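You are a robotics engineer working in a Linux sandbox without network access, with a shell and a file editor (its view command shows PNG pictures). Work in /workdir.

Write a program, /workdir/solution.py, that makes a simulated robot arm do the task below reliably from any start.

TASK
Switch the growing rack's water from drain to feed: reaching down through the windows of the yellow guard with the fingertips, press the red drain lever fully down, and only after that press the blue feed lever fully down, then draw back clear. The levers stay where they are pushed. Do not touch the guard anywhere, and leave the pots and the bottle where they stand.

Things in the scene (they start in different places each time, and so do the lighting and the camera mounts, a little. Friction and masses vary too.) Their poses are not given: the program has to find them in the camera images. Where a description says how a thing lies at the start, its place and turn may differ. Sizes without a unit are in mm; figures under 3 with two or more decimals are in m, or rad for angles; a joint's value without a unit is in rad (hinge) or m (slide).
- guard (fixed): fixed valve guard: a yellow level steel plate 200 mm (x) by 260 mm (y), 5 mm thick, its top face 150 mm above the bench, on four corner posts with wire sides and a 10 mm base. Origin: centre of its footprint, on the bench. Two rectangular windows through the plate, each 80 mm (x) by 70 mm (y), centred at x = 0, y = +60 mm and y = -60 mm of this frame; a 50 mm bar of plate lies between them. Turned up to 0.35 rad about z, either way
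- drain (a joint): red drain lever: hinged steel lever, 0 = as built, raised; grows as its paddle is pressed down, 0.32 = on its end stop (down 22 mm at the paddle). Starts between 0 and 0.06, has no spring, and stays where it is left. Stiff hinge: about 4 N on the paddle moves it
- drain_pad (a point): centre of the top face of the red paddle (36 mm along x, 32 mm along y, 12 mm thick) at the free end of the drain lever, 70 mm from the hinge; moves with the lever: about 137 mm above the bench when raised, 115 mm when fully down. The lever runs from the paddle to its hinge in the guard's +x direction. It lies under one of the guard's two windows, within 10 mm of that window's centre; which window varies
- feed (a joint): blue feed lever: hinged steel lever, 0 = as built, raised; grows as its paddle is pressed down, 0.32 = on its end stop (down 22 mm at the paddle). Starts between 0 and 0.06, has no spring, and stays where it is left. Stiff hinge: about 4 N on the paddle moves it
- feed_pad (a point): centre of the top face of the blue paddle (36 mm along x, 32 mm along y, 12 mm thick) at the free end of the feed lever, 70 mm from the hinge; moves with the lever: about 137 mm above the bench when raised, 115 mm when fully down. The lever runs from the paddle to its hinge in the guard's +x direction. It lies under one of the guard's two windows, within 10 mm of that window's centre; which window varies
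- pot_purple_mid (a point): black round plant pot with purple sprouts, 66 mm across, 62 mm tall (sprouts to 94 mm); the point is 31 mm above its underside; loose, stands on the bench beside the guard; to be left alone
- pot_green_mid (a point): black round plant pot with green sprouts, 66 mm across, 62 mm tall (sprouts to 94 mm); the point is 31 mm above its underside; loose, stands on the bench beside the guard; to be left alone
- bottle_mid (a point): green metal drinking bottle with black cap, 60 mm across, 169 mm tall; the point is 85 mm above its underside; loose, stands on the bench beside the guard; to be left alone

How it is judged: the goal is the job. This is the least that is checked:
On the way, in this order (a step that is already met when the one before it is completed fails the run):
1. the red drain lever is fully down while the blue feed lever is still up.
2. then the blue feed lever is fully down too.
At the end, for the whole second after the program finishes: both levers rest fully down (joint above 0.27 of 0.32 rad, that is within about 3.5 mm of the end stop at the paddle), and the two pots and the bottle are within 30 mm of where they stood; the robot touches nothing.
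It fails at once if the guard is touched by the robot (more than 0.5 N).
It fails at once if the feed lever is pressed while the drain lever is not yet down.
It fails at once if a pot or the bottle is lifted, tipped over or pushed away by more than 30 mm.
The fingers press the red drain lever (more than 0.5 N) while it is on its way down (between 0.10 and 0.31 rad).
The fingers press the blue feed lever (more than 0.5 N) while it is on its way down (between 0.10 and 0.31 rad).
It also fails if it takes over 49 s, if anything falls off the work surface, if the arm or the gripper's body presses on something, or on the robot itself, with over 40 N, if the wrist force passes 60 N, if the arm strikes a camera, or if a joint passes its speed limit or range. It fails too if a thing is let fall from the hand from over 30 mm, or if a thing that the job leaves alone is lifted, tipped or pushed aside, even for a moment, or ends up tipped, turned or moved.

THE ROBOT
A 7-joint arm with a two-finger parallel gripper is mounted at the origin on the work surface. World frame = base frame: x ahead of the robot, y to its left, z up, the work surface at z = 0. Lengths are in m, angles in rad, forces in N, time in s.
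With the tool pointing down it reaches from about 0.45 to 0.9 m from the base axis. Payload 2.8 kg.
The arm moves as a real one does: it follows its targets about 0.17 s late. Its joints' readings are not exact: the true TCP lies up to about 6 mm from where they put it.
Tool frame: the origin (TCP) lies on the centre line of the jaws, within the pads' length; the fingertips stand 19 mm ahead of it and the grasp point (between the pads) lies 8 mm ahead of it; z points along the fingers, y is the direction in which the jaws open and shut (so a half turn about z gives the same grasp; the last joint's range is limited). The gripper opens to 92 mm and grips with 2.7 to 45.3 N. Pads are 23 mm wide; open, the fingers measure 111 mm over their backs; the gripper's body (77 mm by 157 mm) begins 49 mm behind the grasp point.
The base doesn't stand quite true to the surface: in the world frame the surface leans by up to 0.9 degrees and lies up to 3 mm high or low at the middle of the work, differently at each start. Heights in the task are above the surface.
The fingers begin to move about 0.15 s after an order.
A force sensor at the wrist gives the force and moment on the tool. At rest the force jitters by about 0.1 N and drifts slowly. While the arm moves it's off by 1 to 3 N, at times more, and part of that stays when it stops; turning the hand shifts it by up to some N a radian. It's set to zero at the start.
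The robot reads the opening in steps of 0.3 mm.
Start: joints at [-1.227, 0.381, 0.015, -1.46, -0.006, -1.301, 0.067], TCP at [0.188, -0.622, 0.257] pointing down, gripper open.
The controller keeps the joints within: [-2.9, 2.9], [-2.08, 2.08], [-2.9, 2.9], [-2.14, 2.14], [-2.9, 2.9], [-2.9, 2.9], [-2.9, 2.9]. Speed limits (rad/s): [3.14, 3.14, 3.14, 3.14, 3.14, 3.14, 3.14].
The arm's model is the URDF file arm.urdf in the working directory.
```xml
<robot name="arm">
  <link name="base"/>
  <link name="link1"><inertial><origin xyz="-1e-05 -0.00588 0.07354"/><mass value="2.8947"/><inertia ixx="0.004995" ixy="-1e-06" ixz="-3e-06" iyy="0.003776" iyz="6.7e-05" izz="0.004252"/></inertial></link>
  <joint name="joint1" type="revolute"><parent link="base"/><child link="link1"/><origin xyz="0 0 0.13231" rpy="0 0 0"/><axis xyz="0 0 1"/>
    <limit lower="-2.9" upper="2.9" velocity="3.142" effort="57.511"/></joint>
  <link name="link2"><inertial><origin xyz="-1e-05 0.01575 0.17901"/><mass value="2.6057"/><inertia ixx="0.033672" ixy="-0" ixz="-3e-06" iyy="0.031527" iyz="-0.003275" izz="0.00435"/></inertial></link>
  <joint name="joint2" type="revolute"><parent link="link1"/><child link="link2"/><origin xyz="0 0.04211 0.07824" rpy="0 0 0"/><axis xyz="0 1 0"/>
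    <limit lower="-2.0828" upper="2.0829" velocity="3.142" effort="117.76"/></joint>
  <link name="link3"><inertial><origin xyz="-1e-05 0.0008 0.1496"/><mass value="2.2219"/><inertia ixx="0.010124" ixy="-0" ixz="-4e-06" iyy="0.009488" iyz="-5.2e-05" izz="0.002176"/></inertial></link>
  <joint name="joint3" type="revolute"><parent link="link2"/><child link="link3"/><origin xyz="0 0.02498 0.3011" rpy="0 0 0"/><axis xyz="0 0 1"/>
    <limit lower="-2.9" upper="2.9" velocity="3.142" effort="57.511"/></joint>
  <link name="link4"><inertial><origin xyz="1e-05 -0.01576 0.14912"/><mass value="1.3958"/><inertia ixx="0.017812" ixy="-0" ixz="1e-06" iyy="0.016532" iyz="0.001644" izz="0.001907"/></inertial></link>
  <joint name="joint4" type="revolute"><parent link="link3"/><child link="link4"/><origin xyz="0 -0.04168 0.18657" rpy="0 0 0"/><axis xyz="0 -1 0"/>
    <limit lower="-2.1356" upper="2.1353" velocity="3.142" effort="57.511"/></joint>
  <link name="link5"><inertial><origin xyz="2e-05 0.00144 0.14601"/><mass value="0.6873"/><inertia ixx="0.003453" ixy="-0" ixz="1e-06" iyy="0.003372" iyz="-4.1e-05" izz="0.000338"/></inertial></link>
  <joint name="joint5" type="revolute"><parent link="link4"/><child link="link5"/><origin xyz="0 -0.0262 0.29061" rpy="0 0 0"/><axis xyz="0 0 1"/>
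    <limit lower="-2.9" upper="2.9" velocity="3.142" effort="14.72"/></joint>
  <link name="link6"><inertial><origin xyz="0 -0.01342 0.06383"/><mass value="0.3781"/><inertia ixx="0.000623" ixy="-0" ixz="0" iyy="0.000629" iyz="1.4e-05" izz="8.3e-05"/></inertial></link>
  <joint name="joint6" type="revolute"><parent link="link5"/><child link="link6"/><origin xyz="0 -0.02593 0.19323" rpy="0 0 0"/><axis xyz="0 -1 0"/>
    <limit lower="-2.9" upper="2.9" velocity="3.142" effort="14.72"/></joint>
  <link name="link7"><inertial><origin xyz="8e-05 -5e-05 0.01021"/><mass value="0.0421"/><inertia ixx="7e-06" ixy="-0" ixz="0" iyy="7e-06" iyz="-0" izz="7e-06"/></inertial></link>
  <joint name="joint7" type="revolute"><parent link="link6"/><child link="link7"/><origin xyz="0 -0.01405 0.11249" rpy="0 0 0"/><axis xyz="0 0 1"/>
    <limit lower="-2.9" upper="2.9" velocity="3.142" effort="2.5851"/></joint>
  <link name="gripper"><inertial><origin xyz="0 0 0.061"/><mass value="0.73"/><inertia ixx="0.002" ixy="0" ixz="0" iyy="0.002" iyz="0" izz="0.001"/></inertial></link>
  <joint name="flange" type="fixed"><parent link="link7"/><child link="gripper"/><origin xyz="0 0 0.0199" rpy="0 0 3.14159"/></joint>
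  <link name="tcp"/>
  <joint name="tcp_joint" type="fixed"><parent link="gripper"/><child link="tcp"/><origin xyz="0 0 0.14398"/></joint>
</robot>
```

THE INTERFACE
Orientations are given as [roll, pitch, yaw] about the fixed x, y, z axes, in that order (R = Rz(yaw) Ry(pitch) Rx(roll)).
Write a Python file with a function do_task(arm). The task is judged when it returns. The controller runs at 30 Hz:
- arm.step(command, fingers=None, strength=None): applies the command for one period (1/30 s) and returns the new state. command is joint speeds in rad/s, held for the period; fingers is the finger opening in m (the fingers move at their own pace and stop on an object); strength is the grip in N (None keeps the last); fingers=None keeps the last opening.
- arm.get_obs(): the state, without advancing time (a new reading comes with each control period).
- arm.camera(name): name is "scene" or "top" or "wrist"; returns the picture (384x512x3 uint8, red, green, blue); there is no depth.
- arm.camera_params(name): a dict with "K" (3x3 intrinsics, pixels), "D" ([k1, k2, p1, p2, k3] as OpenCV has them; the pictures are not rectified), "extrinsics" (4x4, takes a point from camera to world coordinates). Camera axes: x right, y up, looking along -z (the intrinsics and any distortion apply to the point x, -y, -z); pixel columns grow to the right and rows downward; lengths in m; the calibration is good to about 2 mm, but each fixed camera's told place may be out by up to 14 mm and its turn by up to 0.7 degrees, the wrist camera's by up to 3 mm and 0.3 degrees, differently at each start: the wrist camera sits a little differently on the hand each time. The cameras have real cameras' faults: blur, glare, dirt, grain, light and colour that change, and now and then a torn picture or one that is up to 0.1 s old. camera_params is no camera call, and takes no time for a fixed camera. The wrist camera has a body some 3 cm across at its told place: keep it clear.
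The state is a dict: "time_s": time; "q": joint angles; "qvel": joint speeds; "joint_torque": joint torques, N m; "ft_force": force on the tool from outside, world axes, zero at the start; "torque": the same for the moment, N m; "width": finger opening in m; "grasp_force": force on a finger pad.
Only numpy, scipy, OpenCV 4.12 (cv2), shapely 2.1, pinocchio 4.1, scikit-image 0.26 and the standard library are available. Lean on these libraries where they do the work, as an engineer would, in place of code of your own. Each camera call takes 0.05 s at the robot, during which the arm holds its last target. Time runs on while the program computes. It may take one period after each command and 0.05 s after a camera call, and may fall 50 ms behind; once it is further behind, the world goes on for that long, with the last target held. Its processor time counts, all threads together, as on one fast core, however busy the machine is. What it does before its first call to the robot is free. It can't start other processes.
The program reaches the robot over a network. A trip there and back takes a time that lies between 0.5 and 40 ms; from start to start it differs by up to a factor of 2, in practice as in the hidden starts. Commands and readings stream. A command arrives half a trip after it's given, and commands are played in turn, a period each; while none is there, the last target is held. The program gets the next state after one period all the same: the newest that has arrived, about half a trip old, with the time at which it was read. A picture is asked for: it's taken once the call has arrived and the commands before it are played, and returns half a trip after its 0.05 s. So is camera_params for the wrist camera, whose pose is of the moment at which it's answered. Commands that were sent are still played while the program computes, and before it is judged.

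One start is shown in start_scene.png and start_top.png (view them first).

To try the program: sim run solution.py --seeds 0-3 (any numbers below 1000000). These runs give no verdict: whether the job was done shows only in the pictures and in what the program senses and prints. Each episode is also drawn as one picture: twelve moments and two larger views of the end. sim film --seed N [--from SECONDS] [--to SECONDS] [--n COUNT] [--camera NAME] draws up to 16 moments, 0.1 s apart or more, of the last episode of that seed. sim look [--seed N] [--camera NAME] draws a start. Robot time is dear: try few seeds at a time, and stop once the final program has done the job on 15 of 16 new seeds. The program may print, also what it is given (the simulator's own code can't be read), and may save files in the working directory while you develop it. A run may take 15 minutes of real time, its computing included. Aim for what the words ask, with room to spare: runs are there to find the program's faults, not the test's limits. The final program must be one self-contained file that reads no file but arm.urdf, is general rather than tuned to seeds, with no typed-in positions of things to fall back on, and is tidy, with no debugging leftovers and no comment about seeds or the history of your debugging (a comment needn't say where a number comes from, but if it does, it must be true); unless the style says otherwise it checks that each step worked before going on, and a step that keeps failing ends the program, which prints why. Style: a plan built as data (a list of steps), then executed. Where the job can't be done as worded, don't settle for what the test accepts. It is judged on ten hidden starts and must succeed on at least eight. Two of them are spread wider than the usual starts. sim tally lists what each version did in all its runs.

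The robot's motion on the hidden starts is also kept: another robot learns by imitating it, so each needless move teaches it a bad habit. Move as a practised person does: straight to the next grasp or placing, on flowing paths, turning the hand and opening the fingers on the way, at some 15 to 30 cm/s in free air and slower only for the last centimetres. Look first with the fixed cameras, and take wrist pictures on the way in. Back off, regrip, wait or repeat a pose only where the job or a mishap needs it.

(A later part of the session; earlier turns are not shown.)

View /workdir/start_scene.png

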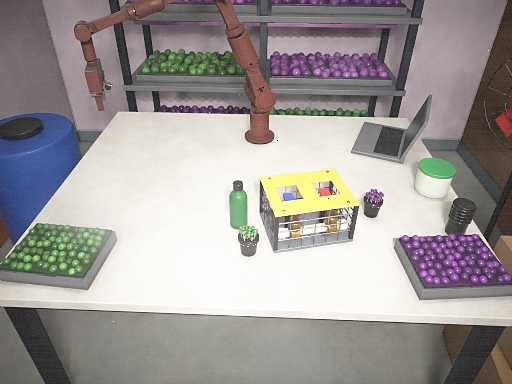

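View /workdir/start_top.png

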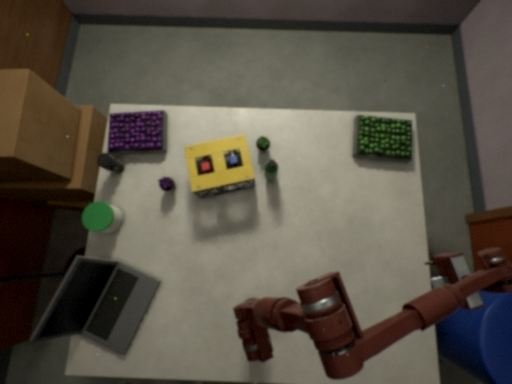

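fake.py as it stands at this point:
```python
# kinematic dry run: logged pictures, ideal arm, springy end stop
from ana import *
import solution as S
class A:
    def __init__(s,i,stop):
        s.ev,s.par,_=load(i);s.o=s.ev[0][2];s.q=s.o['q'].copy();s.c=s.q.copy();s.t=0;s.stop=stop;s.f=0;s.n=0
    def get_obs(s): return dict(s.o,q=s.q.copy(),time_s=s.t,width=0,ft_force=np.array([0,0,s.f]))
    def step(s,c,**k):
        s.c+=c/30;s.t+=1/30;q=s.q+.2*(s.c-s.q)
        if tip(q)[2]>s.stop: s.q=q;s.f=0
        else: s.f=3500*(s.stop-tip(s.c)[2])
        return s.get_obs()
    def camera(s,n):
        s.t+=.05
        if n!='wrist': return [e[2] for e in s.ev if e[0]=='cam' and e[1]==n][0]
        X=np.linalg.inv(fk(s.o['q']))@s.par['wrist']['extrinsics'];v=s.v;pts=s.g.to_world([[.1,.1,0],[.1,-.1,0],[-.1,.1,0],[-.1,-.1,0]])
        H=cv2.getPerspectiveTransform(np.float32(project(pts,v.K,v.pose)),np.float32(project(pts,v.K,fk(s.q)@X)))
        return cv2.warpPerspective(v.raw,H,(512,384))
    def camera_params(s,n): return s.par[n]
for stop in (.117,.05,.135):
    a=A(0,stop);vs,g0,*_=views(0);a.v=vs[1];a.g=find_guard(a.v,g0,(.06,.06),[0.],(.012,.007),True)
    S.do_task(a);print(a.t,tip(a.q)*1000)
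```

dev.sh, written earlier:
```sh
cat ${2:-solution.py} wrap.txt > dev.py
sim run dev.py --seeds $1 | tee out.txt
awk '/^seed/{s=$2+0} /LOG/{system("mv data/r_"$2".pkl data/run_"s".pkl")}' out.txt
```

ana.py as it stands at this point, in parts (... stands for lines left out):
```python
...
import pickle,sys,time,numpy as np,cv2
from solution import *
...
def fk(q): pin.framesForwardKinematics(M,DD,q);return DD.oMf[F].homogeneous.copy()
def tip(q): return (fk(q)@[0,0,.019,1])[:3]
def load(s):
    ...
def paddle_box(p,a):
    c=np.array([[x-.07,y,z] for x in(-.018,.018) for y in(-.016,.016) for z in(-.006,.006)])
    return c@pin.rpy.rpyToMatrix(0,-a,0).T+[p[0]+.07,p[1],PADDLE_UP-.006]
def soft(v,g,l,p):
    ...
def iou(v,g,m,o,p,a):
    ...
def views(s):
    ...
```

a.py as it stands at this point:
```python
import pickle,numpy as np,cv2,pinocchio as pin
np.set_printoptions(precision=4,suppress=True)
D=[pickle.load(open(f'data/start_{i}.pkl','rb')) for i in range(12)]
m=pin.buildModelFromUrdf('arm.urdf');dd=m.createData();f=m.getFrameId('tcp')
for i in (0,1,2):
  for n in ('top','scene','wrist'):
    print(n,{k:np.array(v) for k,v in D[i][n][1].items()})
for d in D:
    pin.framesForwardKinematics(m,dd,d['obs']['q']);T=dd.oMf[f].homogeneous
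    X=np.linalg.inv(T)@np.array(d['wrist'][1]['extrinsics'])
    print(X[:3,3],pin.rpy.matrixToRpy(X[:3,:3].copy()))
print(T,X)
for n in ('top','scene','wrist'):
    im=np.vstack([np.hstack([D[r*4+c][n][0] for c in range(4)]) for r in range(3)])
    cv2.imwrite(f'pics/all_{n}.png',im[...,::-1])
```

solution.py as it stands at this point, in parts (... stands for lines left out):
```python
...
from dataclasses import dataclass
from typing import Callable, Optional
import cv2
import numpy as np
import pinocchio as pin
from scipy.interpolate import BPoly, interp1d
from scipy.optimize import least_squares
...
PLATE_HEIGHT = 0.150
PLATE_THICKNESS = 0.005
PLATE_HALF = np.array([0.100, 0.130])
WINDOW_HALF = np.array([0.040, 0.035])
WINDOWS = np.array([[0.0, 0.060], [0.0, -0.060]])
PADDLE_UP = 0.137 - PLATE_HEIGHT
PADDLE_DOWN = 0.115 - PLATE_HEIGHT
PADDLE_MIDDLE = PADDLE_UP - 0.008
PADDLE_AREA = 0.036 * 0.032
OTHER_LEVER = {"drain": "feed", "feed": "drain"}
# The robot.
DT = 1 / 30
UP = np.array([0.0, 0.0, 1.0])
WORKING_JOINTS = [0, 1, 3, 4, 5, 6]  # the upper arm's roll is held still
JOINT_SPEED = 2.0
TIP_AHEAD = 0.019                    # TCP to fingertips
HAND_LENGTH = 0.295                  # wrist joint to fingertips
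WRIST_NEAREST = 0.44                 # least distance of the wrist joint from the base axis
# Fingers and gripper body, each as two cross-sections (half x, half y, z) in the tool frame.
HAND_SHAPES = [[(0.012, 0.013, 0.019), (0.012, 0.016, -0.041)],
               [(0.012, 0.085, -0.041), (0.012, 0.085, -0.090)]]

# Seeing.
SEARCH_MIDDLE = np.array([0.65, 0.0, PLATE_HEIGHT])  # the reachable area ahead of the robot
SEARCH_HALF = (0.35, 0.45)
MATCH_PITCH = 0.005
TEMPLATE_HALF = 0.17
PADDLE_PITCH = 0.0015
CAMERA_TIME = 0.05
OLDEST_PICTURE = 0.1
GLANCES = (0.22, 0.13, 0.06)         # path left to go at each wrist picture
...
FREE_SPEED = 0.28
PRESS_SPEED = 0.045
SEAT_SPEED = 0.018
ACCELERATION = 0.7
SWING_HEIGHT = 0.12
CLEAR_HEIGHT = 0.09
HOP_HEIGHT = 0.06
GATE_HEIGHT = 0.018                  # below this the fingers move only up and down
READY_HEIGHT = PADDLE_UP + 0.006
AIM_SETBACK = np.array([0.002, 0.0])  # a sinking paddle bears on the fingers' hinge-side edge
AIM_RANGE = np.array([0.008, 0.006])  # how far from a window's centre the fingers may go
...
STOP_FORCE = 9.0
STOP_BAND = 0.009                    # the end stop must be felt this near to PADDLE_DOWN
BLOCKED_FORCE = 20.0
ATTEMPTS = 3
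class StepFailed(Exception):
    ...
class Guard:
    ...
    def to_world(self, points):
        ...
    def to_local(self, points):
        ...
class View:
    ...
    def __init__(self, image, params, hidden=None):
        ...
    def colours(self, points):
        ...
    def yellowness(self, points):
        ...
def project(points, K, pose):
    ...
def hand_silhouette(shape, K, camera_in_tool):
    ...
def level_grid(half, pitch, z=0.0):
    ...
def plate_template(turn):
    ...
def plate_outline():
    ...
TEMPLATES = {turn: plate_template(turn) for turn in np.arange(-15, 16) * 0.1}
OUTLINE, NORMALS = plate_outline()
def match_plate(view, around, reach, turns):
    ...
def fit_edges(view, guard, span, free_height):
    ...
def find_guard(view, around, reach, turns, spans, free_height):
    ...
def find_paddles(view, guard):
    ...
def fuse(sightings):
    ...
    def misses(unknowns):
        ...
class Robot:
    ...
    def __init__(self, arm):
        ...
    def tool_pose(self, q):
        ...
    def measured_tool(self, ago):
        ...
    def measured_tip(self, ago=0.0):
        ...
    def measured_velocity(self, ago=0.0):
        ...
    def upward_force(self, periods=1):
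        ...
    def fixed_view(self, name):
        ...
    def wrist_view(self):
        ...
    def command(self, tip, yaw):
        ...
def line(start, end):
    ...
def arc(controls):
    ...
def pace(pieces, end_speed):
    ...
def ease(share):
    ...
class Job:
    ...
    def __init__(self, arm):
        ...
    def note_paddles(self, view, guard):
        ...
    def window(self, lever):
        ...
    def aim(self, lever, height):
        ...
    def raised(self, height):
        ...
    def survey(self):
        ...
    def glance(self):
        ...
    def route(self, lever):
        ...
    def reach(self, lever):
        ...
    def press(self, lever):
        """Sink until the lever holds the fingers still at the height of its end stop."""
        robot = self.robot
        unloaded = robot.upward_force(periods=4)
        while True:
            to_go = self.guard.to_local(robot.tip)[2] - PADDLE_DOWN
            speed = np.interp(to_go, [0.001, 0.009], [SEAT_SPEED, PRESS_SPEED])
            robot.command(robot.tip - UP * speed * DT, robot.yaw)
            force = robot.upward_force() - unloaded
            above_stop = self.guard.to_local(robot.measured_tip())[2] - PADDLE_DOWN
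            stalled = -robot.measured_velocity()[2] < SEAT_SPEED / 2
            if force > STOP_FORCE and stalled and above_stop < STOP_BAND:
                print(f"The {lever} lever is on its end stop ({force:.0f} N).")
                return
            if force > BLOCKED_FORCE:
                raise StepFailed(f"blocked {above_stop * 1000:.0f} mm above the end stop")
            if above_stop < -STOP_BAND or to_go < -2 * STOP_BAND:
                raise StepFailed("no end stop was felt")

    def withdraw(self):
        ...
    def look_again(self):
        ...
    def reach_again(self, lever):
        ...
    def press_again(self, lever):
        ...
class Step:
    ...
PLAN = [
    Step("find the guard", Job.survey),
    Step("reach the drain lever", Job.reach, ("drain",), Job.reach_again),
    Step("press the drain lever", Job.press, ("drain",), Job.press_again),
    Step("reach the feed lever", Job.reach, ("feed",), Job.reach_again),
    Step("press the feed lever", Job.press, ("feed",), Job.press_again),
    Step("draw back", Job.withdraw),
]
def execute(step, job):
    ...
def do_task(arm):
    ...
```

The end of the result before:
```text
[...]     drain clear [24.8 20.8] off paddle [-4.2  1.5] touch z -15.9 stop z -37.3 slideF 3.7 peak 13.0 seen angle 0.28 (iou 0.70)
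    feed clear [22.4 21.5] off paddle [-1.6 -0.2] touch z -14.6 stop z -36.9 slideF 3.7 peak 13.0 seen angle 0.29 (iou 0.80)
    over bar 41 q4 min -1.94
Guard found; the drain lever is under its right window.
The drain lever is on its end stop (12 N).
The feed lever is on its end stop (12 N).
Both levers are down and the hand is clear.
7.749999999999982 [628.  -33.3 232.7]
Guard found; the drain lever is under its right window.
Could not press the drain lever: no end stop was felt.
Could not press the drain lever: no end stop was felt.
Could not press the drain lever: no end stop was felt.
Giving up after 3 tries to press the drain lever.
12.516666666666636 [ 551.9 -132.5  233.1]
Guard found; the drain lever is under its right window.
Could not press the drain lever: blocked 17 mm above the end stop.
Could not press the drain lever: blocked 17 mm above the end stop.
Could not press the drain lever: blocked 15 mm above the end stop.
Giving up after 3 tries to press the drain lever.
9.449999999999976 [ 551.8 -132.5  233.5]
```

```bash
cd /workdir; cat > z.py <<'E'
from ana import *
rows=[]
for s in (0,1):
    vs,g0,obs,T,Q=views(s);gs=[find_guard(v,g0,(.06,.06),[0.],(.012,.007),True) for v in vs]
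    pad=find_paddles(vs[2],gs[2]);row=[]
    for l,p in pad.items():
        for k,a in ((1,.03),(2,.03),(3,.32)):
            v,g=vs[k],gs[k];u=project(g.to_world(paddle_box(p,a)),v.K,v.pose);o=np.int32(u.mean(0))-32
            im=cv2.resize(v.raw[o[1]:o[1]+64,o[0]:o[0]+64],None,fx=5,fy=5,interpolation=cv2.INTER_CUBIC);im=np.uint8(im/im.max()*255)
            for x in (u-o+.5)*5: cv2.circle(im,tuple(np.int32(x)),2,(0,255,0),-1)
            row.append(im)
    rows.append(np.hstack(row))
ev,_,_=load(0);sc=[e[2] for e in ev if e[0]=='cam' and e[1]=='scene']
rows.append(np.hstack([cv2.resize(i[145:245,170:290],None,fx=8,fy=8,interpolation=cv2.INTER_CUBIC) for i in sc]))
cv2.imwrite('pics/z.png',np.vstack(rows)[...,::-1])
E
python3 z.py
```

View /workdir/pics/z.png

View /workdir/pics/film_16_0.png

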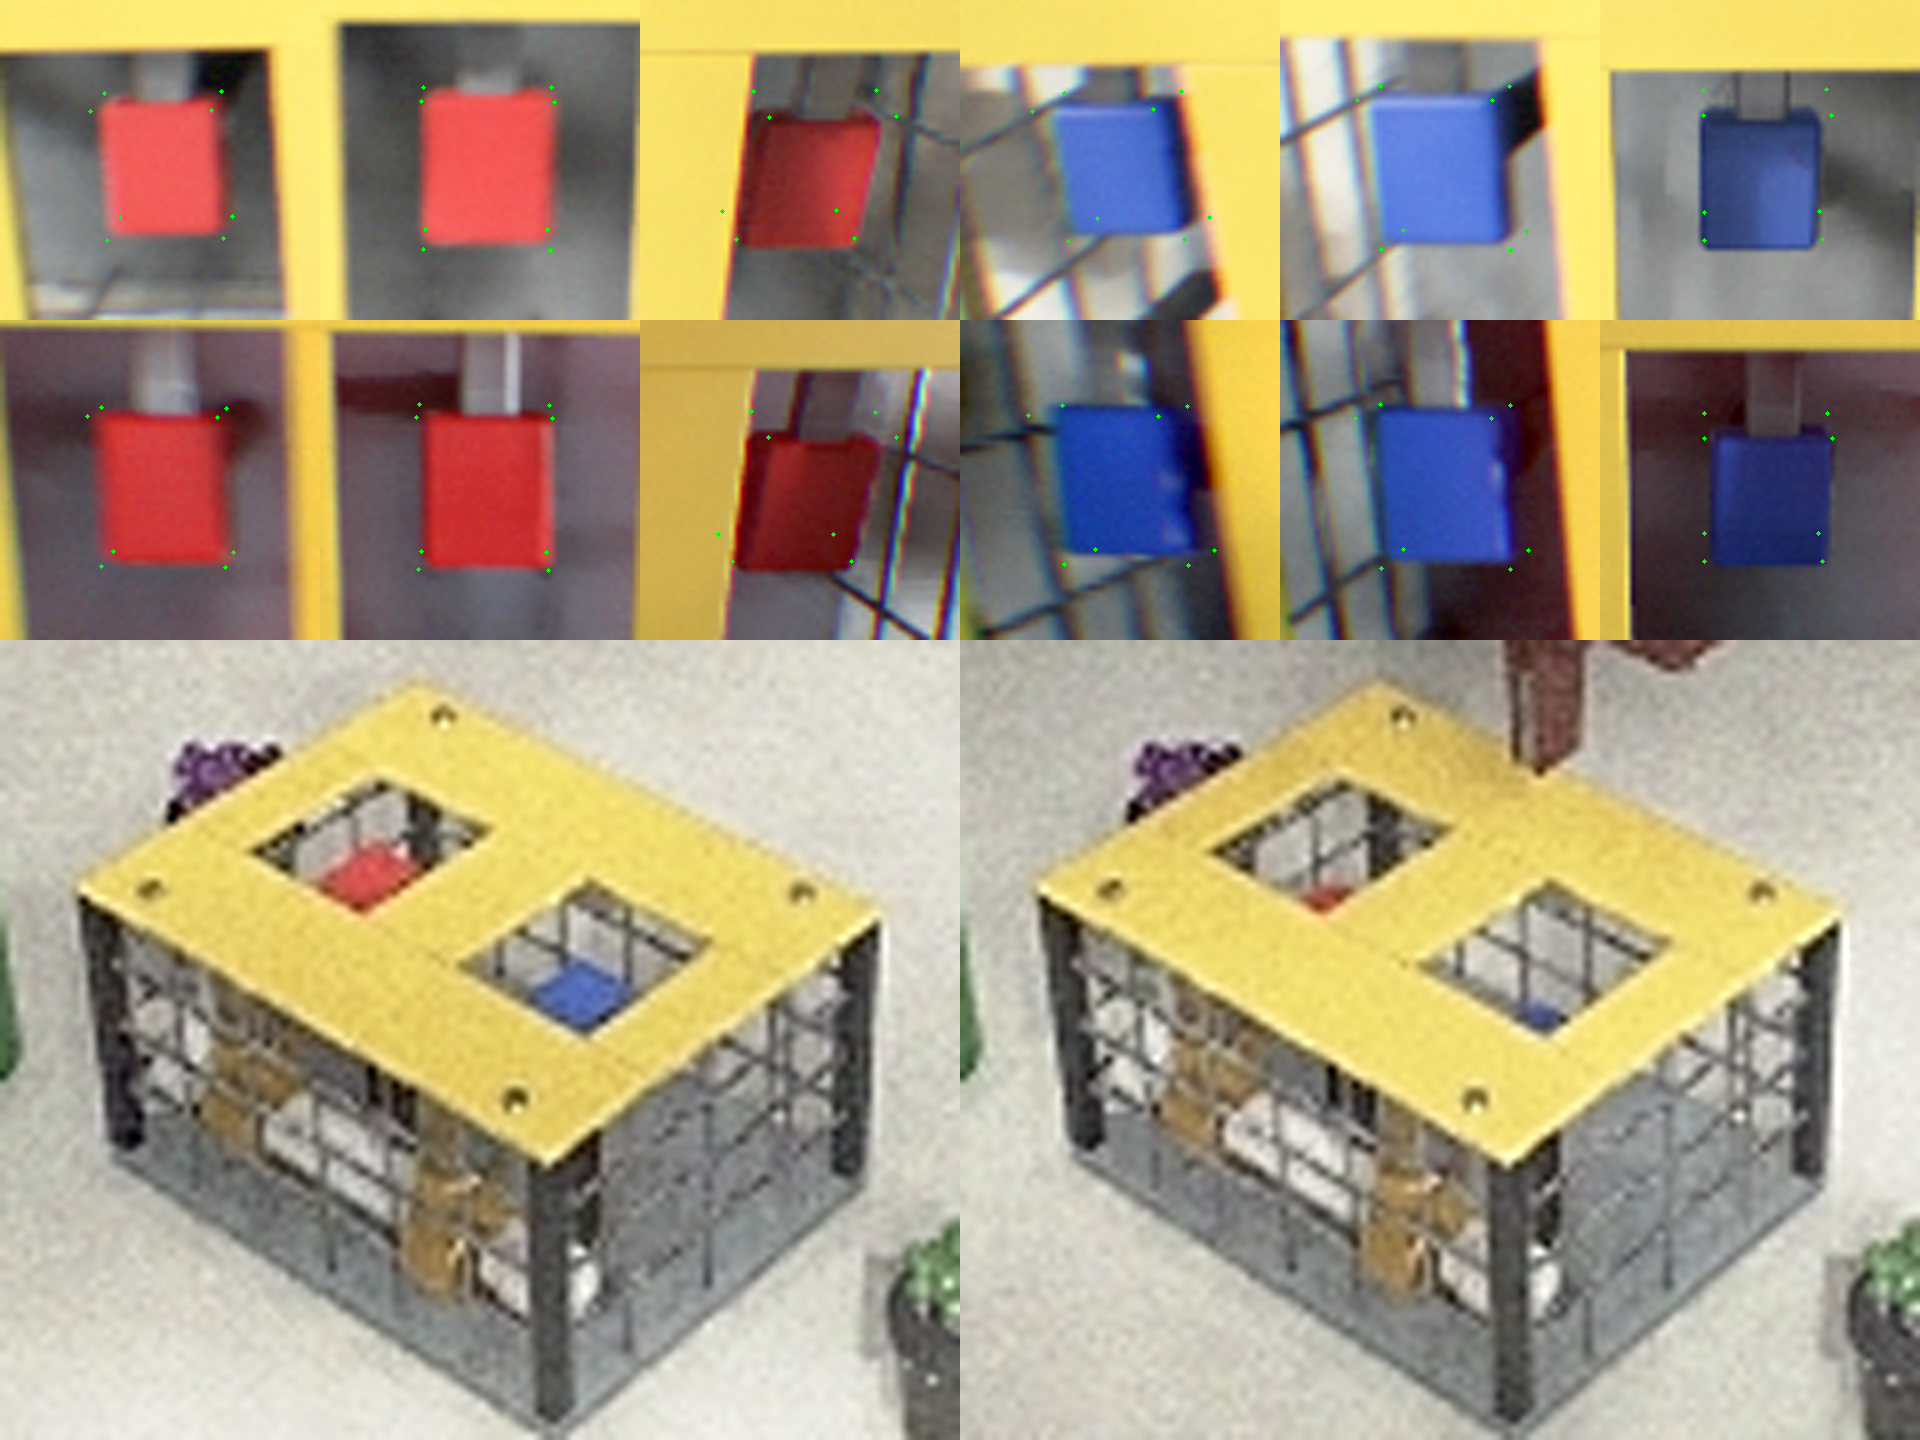

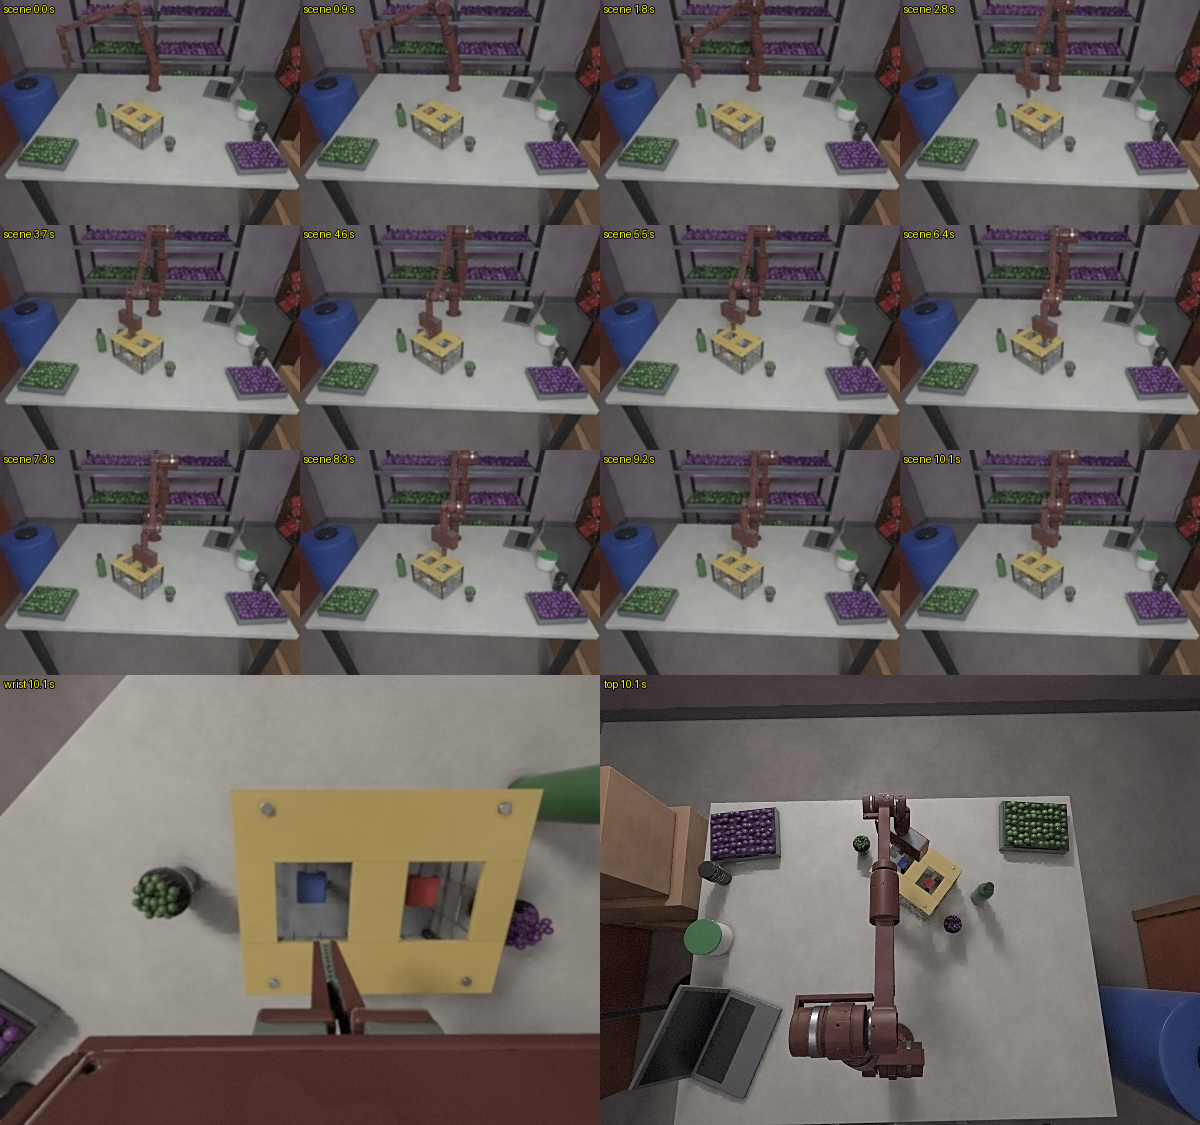

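```bash
cd /workdir; python3 - <<'E'
s=open('ana.py').read()
s=s.replace("rpyToMatrix(0,-a,0).T+[p[0]+.07,p[1],PADDLE_UP-.006]","rpyToMatrix(0,.16-a,0).T+[p[0]+.069,p[1],PADDLE_UP-.017]")
open('ana.py','w').write(s)
E
python3 ana.py 0 1; sh dev.sh 2,5,8,11 && python3 ana.py 2 5 8 11
```

```text
0 guard [588.  -90.8 154. ] -0.66 sightings [-2.   0.3  0.4] [-5.5 11.5  0.8] [-1.4  1.1 -0.3] fused [-1.7  0.5  0.5] 3 0.004
    drain clear [21.4 17.9] off paddle [-7.5 -2.7] touch z -18.2 stop z -37.6 slideF 3.5 peak 12.1 seen angle 0.35 (iou 0.76)
    feed clear [26.9 20.3] off paddle [-6.2 -1.9] touch z -17.0 stop z -36.8 slideF 3.6 peak 12.9 seen angle 0.36 (iou 0.81)
    over bar 42 q4 min -1.82
1 guard [530.7  16.9 151.8] 0.25 sightings [ 0.  11.6 -0.5] [-1.8  0.4 -0.7] [-1.   0.9 -1.6] fused [-2.1  0.9 -0.8] 3 0.004
    drain clear [24.8 20.8] off paddle [-4.2  1.5] touch z -15.9 stop z -37.3 slideF 3.7 peak 13.0 seen angle 0.35 (iou 0.73)
    feed clear [22.4 21.5] off paddle [-1.6 -0.2] touch z -14.6 stop z -36.9 slideF 3.7 peak 13.0 seen angle 0.35 (iou 0.80)
    over bar 41 q4 min -1.94
seed 2: ran (9.51 s)
  peaks (forces smoothed over 0.04 s; joint_speed as a share of its limit): {'wrist_N': 22.83, 'joint_speed': 0.23}
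  printed:
    Guard found; the drain lever is under its right window.
    The drain lever is on its end stop (15 N).
    The feed lever is on its end stop (16 N).
    Both levers are down and the hand is clear.
    LOG 1799188392223999753
seed 5: ran (9.84 s)
  peaks (forces smoothed over 0.04 s; joint_speed as a share of its limit): {'wrist_N': 18.4, 'joint_speed': 0.2}
  printed:
    Guard found; the drain lever is under its left window.
    The drain lever is on its end stop (14 N).
    The feed lever is on its end stop (12 N).
    Both levers are down and the hand is clear.
    LOG 1799188392478216188
seed 8: ran (10.64 s)
  peaks (forces smoothed over 0.04 s; joint_speed as a share of its limit): {'wrist_N': 18.53, 'joint_speed': 0.17}
  printed:
    Guard found; the drain lever is under its left window.
    The drain lever is on its end stop (10 N).
    The feed lever is on its end stop (12 N).
    Both levers are down and the hand is clear.
    LOG 1799188392970435169
seed 11: ran (9.82 s)
  peaks (forces smoothed over 0.04 s; joint_speed as a share of its limit): {'wrist_N': 16.6, 'joint_speed': 0.19}
  printed:
    Guard found; the drain lever is under its left window.
    The drain lever is on its end stop (10 N).
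    The feed lever is on its end stop (11 N).
    Both levers are down and the hand is clear.
    LOG 1799188392277836080
seed 2 drawn, picture: /workdir/pics/film_20_2.png
seed 5 drawn, picture: /workdir/pics/film_20_5.png
seed 8 drawn, picture: /workdir/pics/film_20_8.png
seed 11 drawn, picture: /workdir/pics/film_20_11.png
4 run
2 guard [424.8  35.9 150.8] 0.05 sightings [-3.1 21.5 -1.9] [-5.4 27.4 -3.3] [-4.2  8.2 -8.6] fused [-3.4  5.1 -2.7] 3 0.004
    drain clear [17.7 16. ] off paddle [-5.3  4.9] touch z -15.7 stop z -36.4 slideF 3.8 peak 20.0 seen angle 0.40 (iou 0.63)
    feed clear [22.9 19.4] off paddle [-5.8  4.7] touch z -14.6 stop z -35.7 slideF 3.5 peak 20.7 seen angle 0.40 (iou 0.87)
    over bar 40 q4 min -2.11
5 guard [608.7 -52.  148.3] -0.36 sightings [-2.9 21.2 -0.9] [-0.3  2.7  0.1] [ 0.4 -0.   1. ] fused [-0.1  0.2  0.2] 3 0.003
    drain clear [19.3 20.4] off paddle [-0.2 -1.5] touch z -12.0 stop z -32.9 slideF 4.3 peak 15.4 seen angle 0.33 (iou 0.72)
    feed clear [18.9 19.6] off paddle [-1.9 -1.3] touch z -15.8 stop z -34.3 slideF 3.7 peak 15.3 seen angle 0.35 (iou 0.78)
    over bar 41 q4 min -1.76
8 guard [534.3  62.5 150.9] -0.22 sightings [ 0.6 -0.   1.7] [ 0.3 -0.1  0.7] [ 0.3 -0.3  1.2] fused [ 0.5 -0.5  1.2] 3 0.003
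    drain clear [21.1 20. ] off paddle [-0.4 -2. ] touch z -11.8 stop z -36.0 slideF 3.8 peak 12.8 seen angle 0.39 (iou 0.68)
    feed clear [20.7 19.4] off paddle [-0.4 -0.3] touch z -14.9 stop z -35.7 slideF 4.1 peak 15.6 seen angle 0.36 (iou 0.80)
    over bar 45 q4 min -1.94
11 guard [474.7 -60.5 147.5] -0.78 sightings [-0.  -0.   1.9] [ 0.6 -1.4 -0.3] [ 1.  -1.1  0.3] fused [ 0.9 -1.4  0.6] 3 0.003
    drain clear [22.  19.1] off paddle [ 0.6 -4.3] touch z -13.1 stop z -34.8 slideF 3.5 peak 15.0 seen angle 0.40 (iou 0.61)
    feed clear [20.5 13.6] off paddle [-1. -3.] touch z -15.3 stop z -34.9 slideF 3.6 peak 15.4 seen angle 0.39 (iou 0.83)
    over bar 45 q4 min -2.09
```

```bash
cd /workdir; sed -i 's|x\[3:\] / DT\]|x[3:] / OLDEST_PICTURE]|; s|WRIST_NEAREST = 0.44  |WRIST_NEAREST = 0.45  |' solution.py; python3 ana.py 0 1 2 5 8 11 | grep guard
cat > stress.py <<'E'
from ana import *
rng=np.random.default_rng(0)
def spoil(im):
    f=im.astype(np.float32);f*=rng.choice([35,80,150,280])/np.percentile(f,90)*rng.uniform(.85,1.15,3)
    y,x=np.mgrid[:384,:512]
    if rng.random()<.5: f+=(255-f).clip(0)*rng.uniform(.2,.7)*np.exp(-((x-rng.uniform(100,400))**2+(y-rng.uniform(100,280))**2)/2/rng.uniform(30,120)**2)[...,None]
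    if rng.random()<.5: f*=1-.6*np.exp(-((x-rng.uniform(100,400))**2+(y-rng.uniform(100,280))**2)/2/20**2)[...,None]
    return np.uint8((cv2.GaussianBlur(f,(0,0),rng.uniform(.3,1.2))+rng.normal(0,rng.uniform(1,6),f.shape)).clip(0,255))
for n in ('top','scene'):
  miss=wrong=nop=0;err=[]
  for i in range(12):
    im,P=pickle.load(open(f'data/start_{i}.pkl','rb'))[n]
    fg=lambda v:find_guard(v,Guard(SEARCH_MIDDLE,0.),SEARCH_HALF,list(TEMPLATES),(.018,.018),False)
    G=fg(View(im,P));p0=find_paddles(View(im,P),G)
    for k in range(15):
        v=View(spoil(im),P);g=fg(v)
        if not g: miss+=1;continue
        err.append(np.linalg.norm(g.centre-G.centre));p=find_paddles(v,g);nop+=2-len(p);wrong+=sum(p[l][1]*p0[l][1]<0 for l in p)
  print(n,'miss',miss,'of 180; wrong',wrong,'nopaddle',nop,'max err',max(err)*1000)
miss=[0]*3;wrong=nop=0;err=[]
for s in (0,1,2,5,8,11):
    vs,g0,*_=views(s)
    for j,v0 in enumerate(vs[:3]):
        fg=lambda v:find_guard(v,g0,(.06,.06),[0.],(.012,.007),True)
        G=fg(v0);p0=find_paddles(vs[2],fg(vs[2]))
        for k in range(15):
            v=View(spoil(v0.raw),v0.P,v0.h);g=fg(v)
            if not g: miss[j]+=1;continue
            err.append(np.linalg.norm(g.centre-G.centre));p=find_paddles(v,g);nop+=2-len(p);wrong+=sum(p[l][1]*p0[l][1]<0 for l in p)
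print('wrist miss',miss,'of 90 each; wrong',wrong,'nopaddle',nop,'max err',max(err)*1000)
E
python3 stress.py
```

```text
0 guard [588.  -90.8 154. ] -0.66 sightings [-2.   0.3  0.4] [-5.5 11.5  0.8] [-1.4  1.1 -0.3] fused [-1.6  0.3  0.5] 3 0.003
1 guard [530.7  16.9 151.8] 0.25 sightings [ 0.  11.6 -0.5] [-1.8  0.4 -0.7] [-1.   0.9 -1.6] fused [-2.2  0.7 -0.8] 3 0.003
2 guard [424.8  35.9 150.8] 0.05 sightings [-3.1 21.5 -1.9] [-5.4 27.4 -3.3] [-4.2  8.2 -8.6] fused [-3.   2.9 -2.3] 3 0.004
5 guard [608.7 -52.  148.3] -0.36 sightings [-2.9 21.2 -0.9] [-0.3  2.7  0.1] [ 0.4 -0.   1. ] fused [-0.1  0.   0.2] 3 0.003
8 guard [534.3  62.5 150.9] -0.22 sightings [ 0.6 -0.   1.7] [ 0.3 -0.1  0.7] [ 0.3 -0.3  1.2] fused [ 0.5 -0.6  1.3] 3 0.004
11 guard [474.7 -60.5 147.5] -0.78 sightings [-0.  -0.   1.9] [ 0.6 -1.4 -0.3] [ 1.  -1.1  0.3] fused [ 1.  -1.5  0.7] 3 0.003
top miss 0 of 180; wrong 0 nopaddle 19 max err 9.347973575203278
scene miss 0 of 180; wrong 0 nopaddle 15 max err 5.205640803165263
wrist miss [0, 0, 0] of 90 each; wrong 0 nopaddle 11 max err 3.213226428876835
```

```bash
cd /workdir; python3 - <<'E'
s=open('solution.py').read()
s=s.replace('''            above_stop = self.guard.to_local(robot.measured_tip())[2] - PADDLE_DOWN
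''','''            height = self.guard.to_local(robot.measured_tip())[2]
            above_stop = height - PADDLE_DOWN
''')
s=s.replace('''                print(f"The {lever} lever is on its end stop ({force:.0f} N).")
''','''                print(f"The {lever} lever is on its end stop: "
                      f"{force:.0f} N at {-height * 1000:.0f} mm below the plate.")
''')
open('solution.py','w').write(s)
E
python3 fake.py | head -5; sim run solution.py --seeds 100-107
```

```text
Guard found; the drain lever is under its right window.
The drain lever is on its end stop: 12 N at 37 mm below the plate.
The feed lever is on its end stop: 12 N at 37 mm below the plate.
Both levers are down and the hand is clear.
7.749999999999982 [627.9 -33.3 232.7]
seed 100: ran (9.4 s)
  peaks (forces smoothed over 0.04 s; joint_speed as a share of its limit): {'wrist_N': 17.99, 'joint_speed': 0.17}
  printed:
    Guard found; the drain lever is under its left window.
    The drain lever is on its end stop: 11 N at 35 mm below the plate.
    The feed lever is on its end stop: 11 N at 35 mm below the plate.
    Both levers are down and the hand is clear.
seed 101: ran (9.29 s)
  peaks (forces smoothed over 0.04 s; joint_speed as a share of its limit): {'wrist_N': 18.95, 'joint_speed': 0.26}
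  printed:
    Guard found; the drain lever is under its right window.
    The drain lever is on its end stop: 9 N at 36 mm below the plate.
    The feed lever is on its end stop: 12 N at 37 mm below the plate.
    Both levers are down and the hand is clear.
seed 102: ran (9.4 s)
  peaks (forces smoothed over 0.04 s; joint_speed as a share of its limit): {'wrist_N': 21.95, 'joint_speed': 0.2}
  printed:
    Guard found; the drain lever is under its right window.
    The drain lever is on its end stop: 12 N at 32 mm below the plate.
    The feed lever is on its end stop: 15 N at 31 mm below the plate.
    Both levers are down and the hand is clear.
seed 103: ran (9.17 s)
  peaks (forces smoothed over 0.04 s; joint_speed as a share of its limit): {'wrist_N': 17.59, 'joint_speed': 0.16}
  printed:
    Guard found; the drain lever is under its left window.
    The drain lever is on its end stop: 11 N at 34 mm below the plate.
    The feed lever is on its end stop: 9 N at 34 mm below the plate.
    Both levers are down and the hand is clear.
seed 104: ran (9.97 s)
  peaks (forces smoothed over 0.04 s; joint_speed as a share of its limit): {'wrist_N': 17.02, 'joint_speed': 0.18}
  printed:
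    Guard found; the drain lever is under its left window.
    The drain lever is on its end stop: 11 N at 36 mm below the plate.
    The feed lever is on its end stop: 10 N at 36 mm below the plate.
    Both levers are down and the hand is clear.
seed 105: ran (9.76 s)
  peaks (forces smoothed over 0.04 s; joint_speed as a share of its limit): {'wrist_N': 17.92, 'joint_speed': 0.16}
  printed:
    Guard found; the drain lever is under its right window.
    The drain lever is on its end stop: 11 N at 35 mm below the plate.
    The feed lever is on its end stop: 11 N at 35 mm below the plate.
    Both levers are down and the hand is clear.
seed 106: ran (9.8 s)
  peaks (forces smoothed over 0.04 s; joint_speed as a share of its limit): {'wrist_N': 16.66, 'joint_speed': 0.18}
  printed:
    Guard found; the drain lever is under its left window.
    The drain lever is on its end stop: 11 N at 37 mm below the plate.
    The feed lever is on its end stop: 10 N at 38 mm below the plate.
    Both levers are down and the hand is clear.
seed 107: ran (8.77 s)
  peaks (forces smoothed over 0.04 s; joint_speed as a share of its limit): {'wrist_N': 22.19, 'joint_speed': 0.21}
  printed:
    Guard found; the drain lever is under its right window.
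    The drain lever is on its end stop: 15 N at 33 mm below the plate.
    The feed lever is on its end stop: 13 N at 34 mm below the plate.
    Both levers are down and the hand is clear.
seed 100 drawn, picture: /workdir/pics/film_28_100.png
seed 101 drawn, picture: /workdir/pics/film_28_101.png
seed 102 drawn, picture: /workdir/pics/film_28_102.png
seed 103 drawn, picture: /workdir/pics/film_28_103.png
seed 104 drawn, picture: /workdir/pics/film_28_104.png
seed 105 drawn, picture: /workdir/pics/film_28_105.png
seed 106 drawn, picture: /workdir/pics/film_28_106.png
seed 107 drawn, picture: /workdir/pics/film_28_107.png
8 run
```

```bash
cd /workdir; sim run solution.py --seeds 108-115 | grep -v drawn; sim tally; sim film --seed 102 --from 2.8 --to 8.0 --n 16 --camera wrist
python3 - <<'E'
import cv2,glob,numpy as np
ims=[cv2.imread(glob.glob(f'pics/film_*_{s}.png')[0] if s!=102 else 'pics/film_28_102.png') for s in range(100,116)]
t=[np.hstack([cv2.resize(i[675:,:600],(400,300)),np.vstack([i[50:200,70:230],i[500:650,970:1130]])]) for i in ims]
cv2.imwrite('pics/ends.png',np.vstack([np.hstack(t[i:i+4]) for i in range(0,16,4)]))
E
```

View /workdir/pics/ends.png

```text
seed 108: ran (8.66 s)
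  peaks (forces smoothed over 0.04 s; joint_speed as a share of its limit): {'wrist_N': 21.55, 'joint_speed': 0.21}
  printed:
    Guard found; the drain lever is under its right window.
    The drain lever is on its end stop: 14 N at 35 mm below the plate.
    The feed lever is on its end stop: 13 N at 33 mm below the plate.
    Both levers are down and the hand is clear.
seed 109: ran (9.67 s)
  peaks (forces smoothed over 0.04 s; joint_speed as a share of its limit): {'wrist_N': 19.08, 'joint_speed': 0.19}
  printed:
    Guard found; the drain lever is under its left window.
    The drain lever is on its end stop: 12 N at 36 mm below the plate.
    The feed lever is on its end stop: 13 N at 35 mm below the plate.
    Both levers are down and the hand is clear.
seed 110: ran (9.56 s)
  peaks (forces smoothed over 0.04 s; joint_speed as a share of its limit): {'wrist_N': 17.42, 'joint_speed': 0.16}
  printed:
    Guard found; the drain lever is under its left window.
    The drain lever is on its end stop: 12 N at 36 mm below the plate.
    The feed lever is on its end stop: 11 N at 36 mm below the plate.
    Both levers are down and the hand is clear.
seed 111: ran (9.03 s)
  peaks (forces smoothed over 0.04 s; joint_speed as a share of its limit): {'wrist_N': 15.66, 'joint_speed': 0.22}
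  printed:
    Guard found; the drain lever is under its left window.
    The drain lever is on its end stop: 12 N at 36 mm below the plate.
    The feed lever is on its end stop: 10 N at 35 mm below the plate.
    Both levers are down and the hand is clear.
seed 112: ran (10.26 s)
  peaks (forces smoothed over 0.04 s; joint_speed as a share of its limit): {'wrist_N': 18.67, 'joint_speed': 0.19}
  printed:
    Guard found; the drain lever is under its left window.
    The drain lever is on its end stop: 11 N at 36 mm below the plate.
    The feed lever is on its end stop: 13 N at 36 mm below the plate.
    Both levers are down and the hand is clear.
seed 113: ran (8.57 s)
  peaks (forces smoothed over 0.04 s; joint_speed as a share of its limit): {'wrist_N': 18.97, 'joint_speed': 0.31}
  printed:
    Guard found; the drain lever is under its right window.
    The drain lever is on its end stop: 11 N at 34 mm below the plate.
    The feed lever is on its end stop: 12 N at 33 mm below the plate.
    Both levers are down and the hand is clear.
seed 114: ran (8.66 s)
  peaks (forces smoothed over 0.04 s; joint_speed as a share of its limit): {'wrist_N': 18.85, 'joint_speed': 0.19}
  printed:
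    Guard found; the drain lever is under its left window.
    The drain lever is on its end stop: 13 N at 34 mm below the plate.
    The feed lever is on its end stop: 12 N at 32 mm below the plate.
    Both levers are down and the hand is clear.
seed 115: ran (8.87 s)
  peaks (forces smoothed over 0.04 s; joint_speed as a share of its limit): {'wrist_N': 21.94, 'joint_speed': 0.2}
  printed:
    Guard found; the drain lever is under its right window.
    The drain lever is on its end stop: 13 N at 31 mm below the plate.
    The feed lever is on its end stop: 14 N at 32 mm below the plate.
    Both levers are down and the hand is clear.
8 run
version 1, probe.py: 12 runs, on seeds 0-11; peak wrist force 0 N, highest fall 0 mm, largest shift of a thing to be left alone 0 mm
version 2, dev.py: 2 runs, on seeds 0-1; peak wrist force 1 N, highest fall 0 mm, largest shift of a thing to be left alone 0 mm
version 3, dev.py: 2 runs, on seeds 0-1; peak wrist force 16 N, highest fall 0 mm, largest shift of a thing to be left alone 0 mm
version 4, dev.py: 4 runs, on seeds 2,5,8,11; peak wrist force 23 N, highest fall 0 mm, largest shift of a thing to be left alone 0 mm
version 5, solution.py as it stands: 16 runs, on seeds 100-115; peak wrist force 22 N, highest fall 0 mm, largest shift of a thing to be left alone 0 mm
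picture: /workdir/pics/part_0_102.png
```

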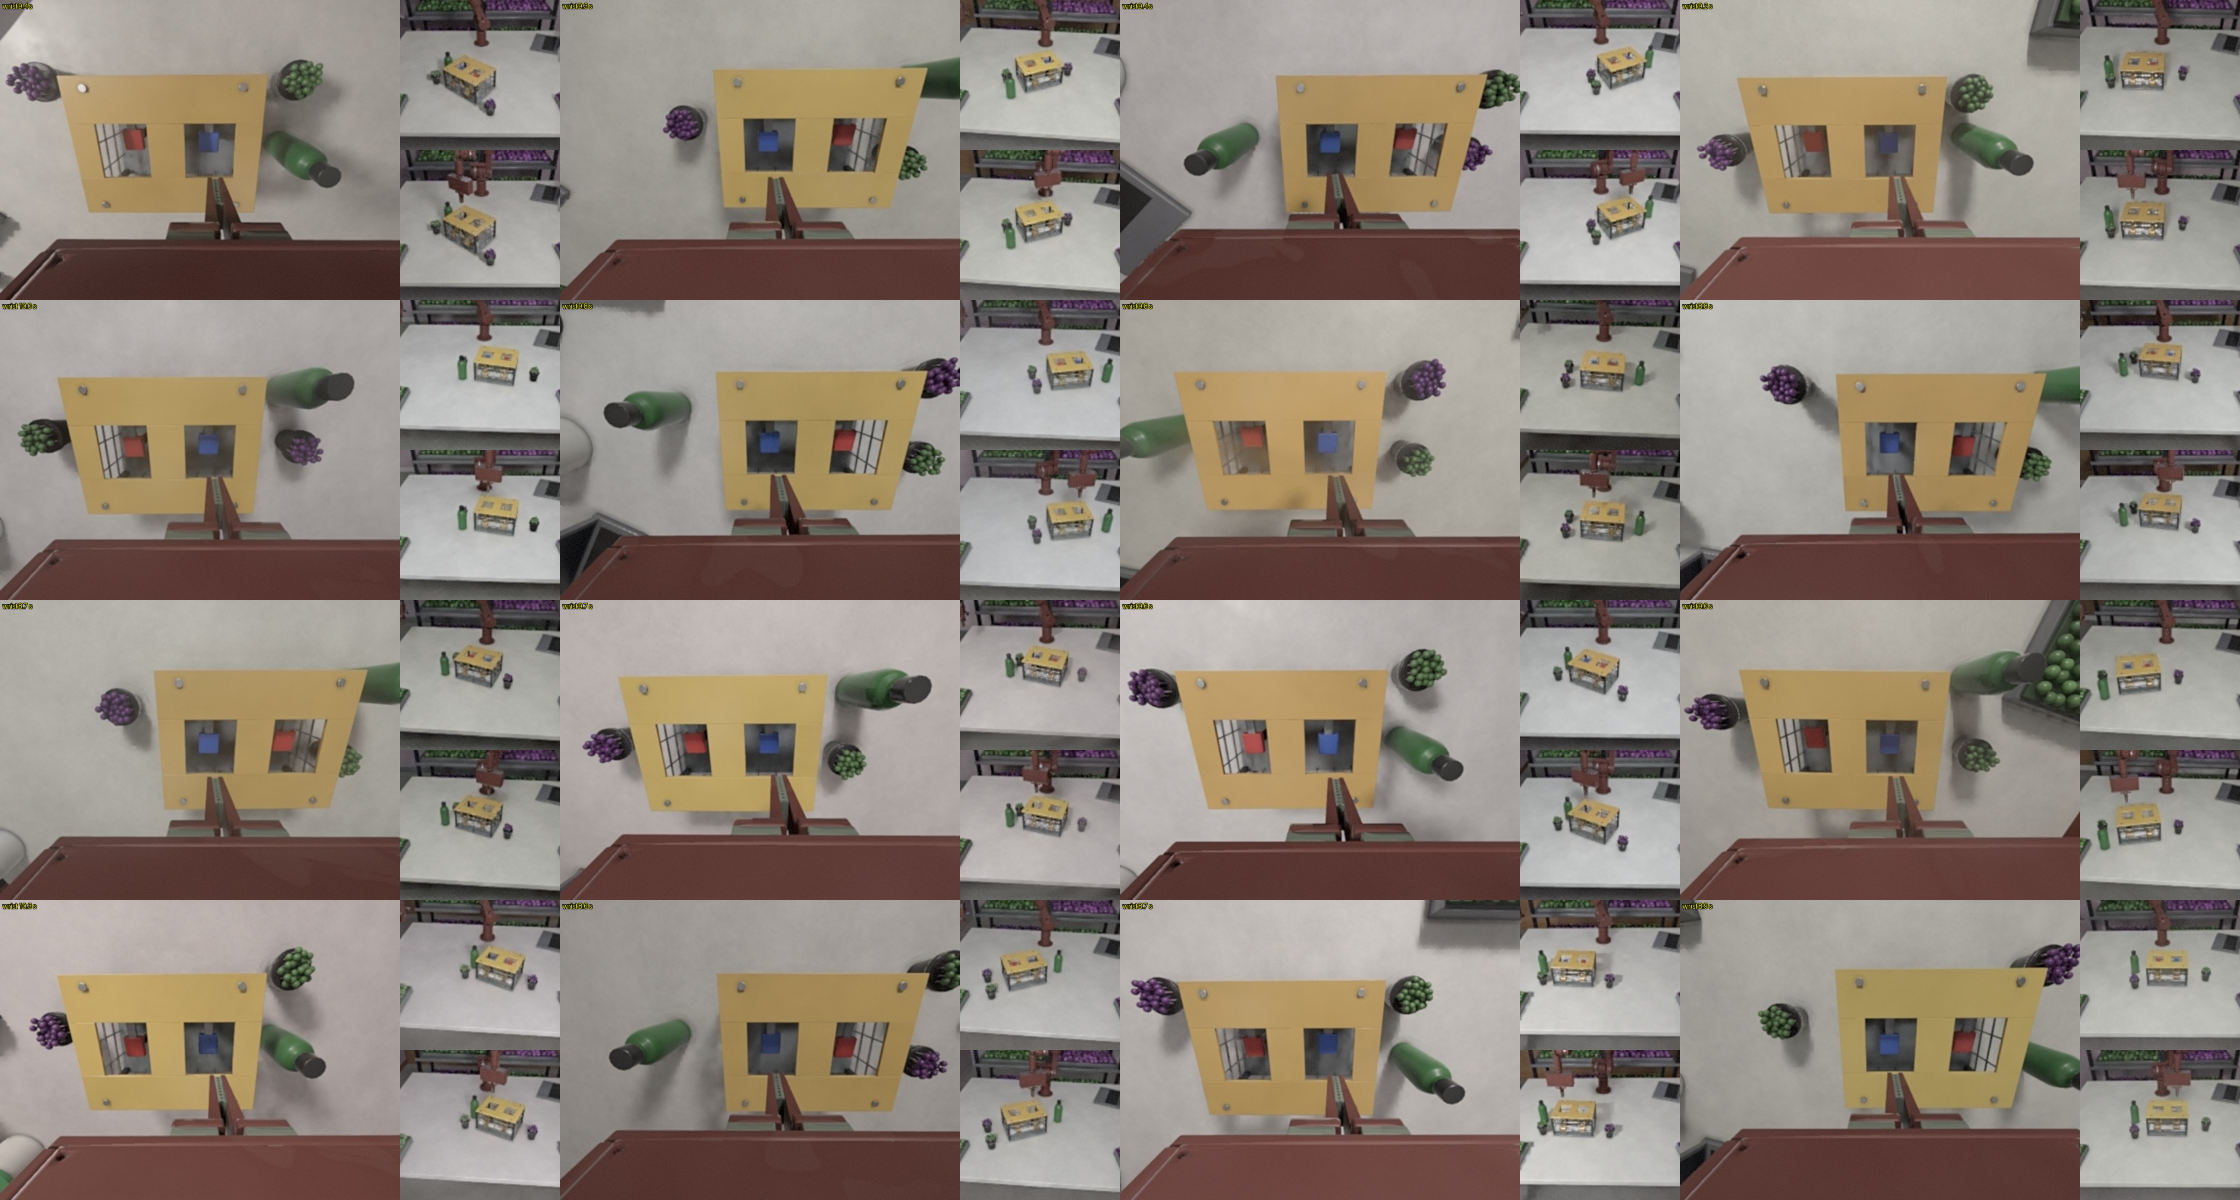

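View /workdir/pics/part_0_102.png

```bash
cd /workdir; mkdir -p dev; mv a.py ana.py dev.py dev.sh fake.py out.txt probe.py stress.py t_fixed.py t_rect.py tr.py wrap.txt z.py data dev/; rm -rf __pycache__; grep -n -i -E "seed|pickle|open\(|debug|\.score|\.info" solution.py; ls; sim tally | tail -1
```

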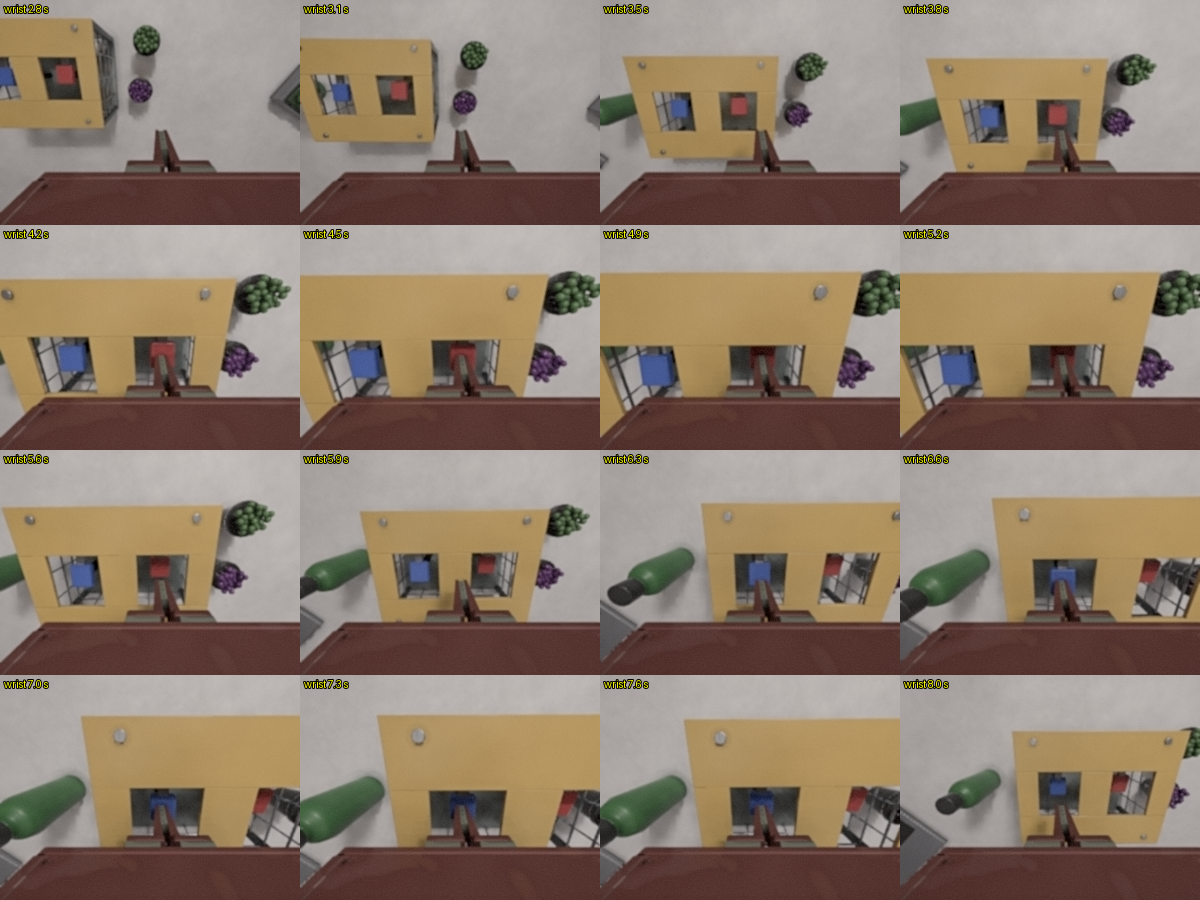

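```text
arm.urdf
dev
pics
solution.py
start_scene.png
start_top.png
version 5, solution.py as it stands: 16 runs, on seeds 100-115; peak wrist force 22 N, highest fall 0 mm, largest shift of a thing to be left alone 0 mm
```

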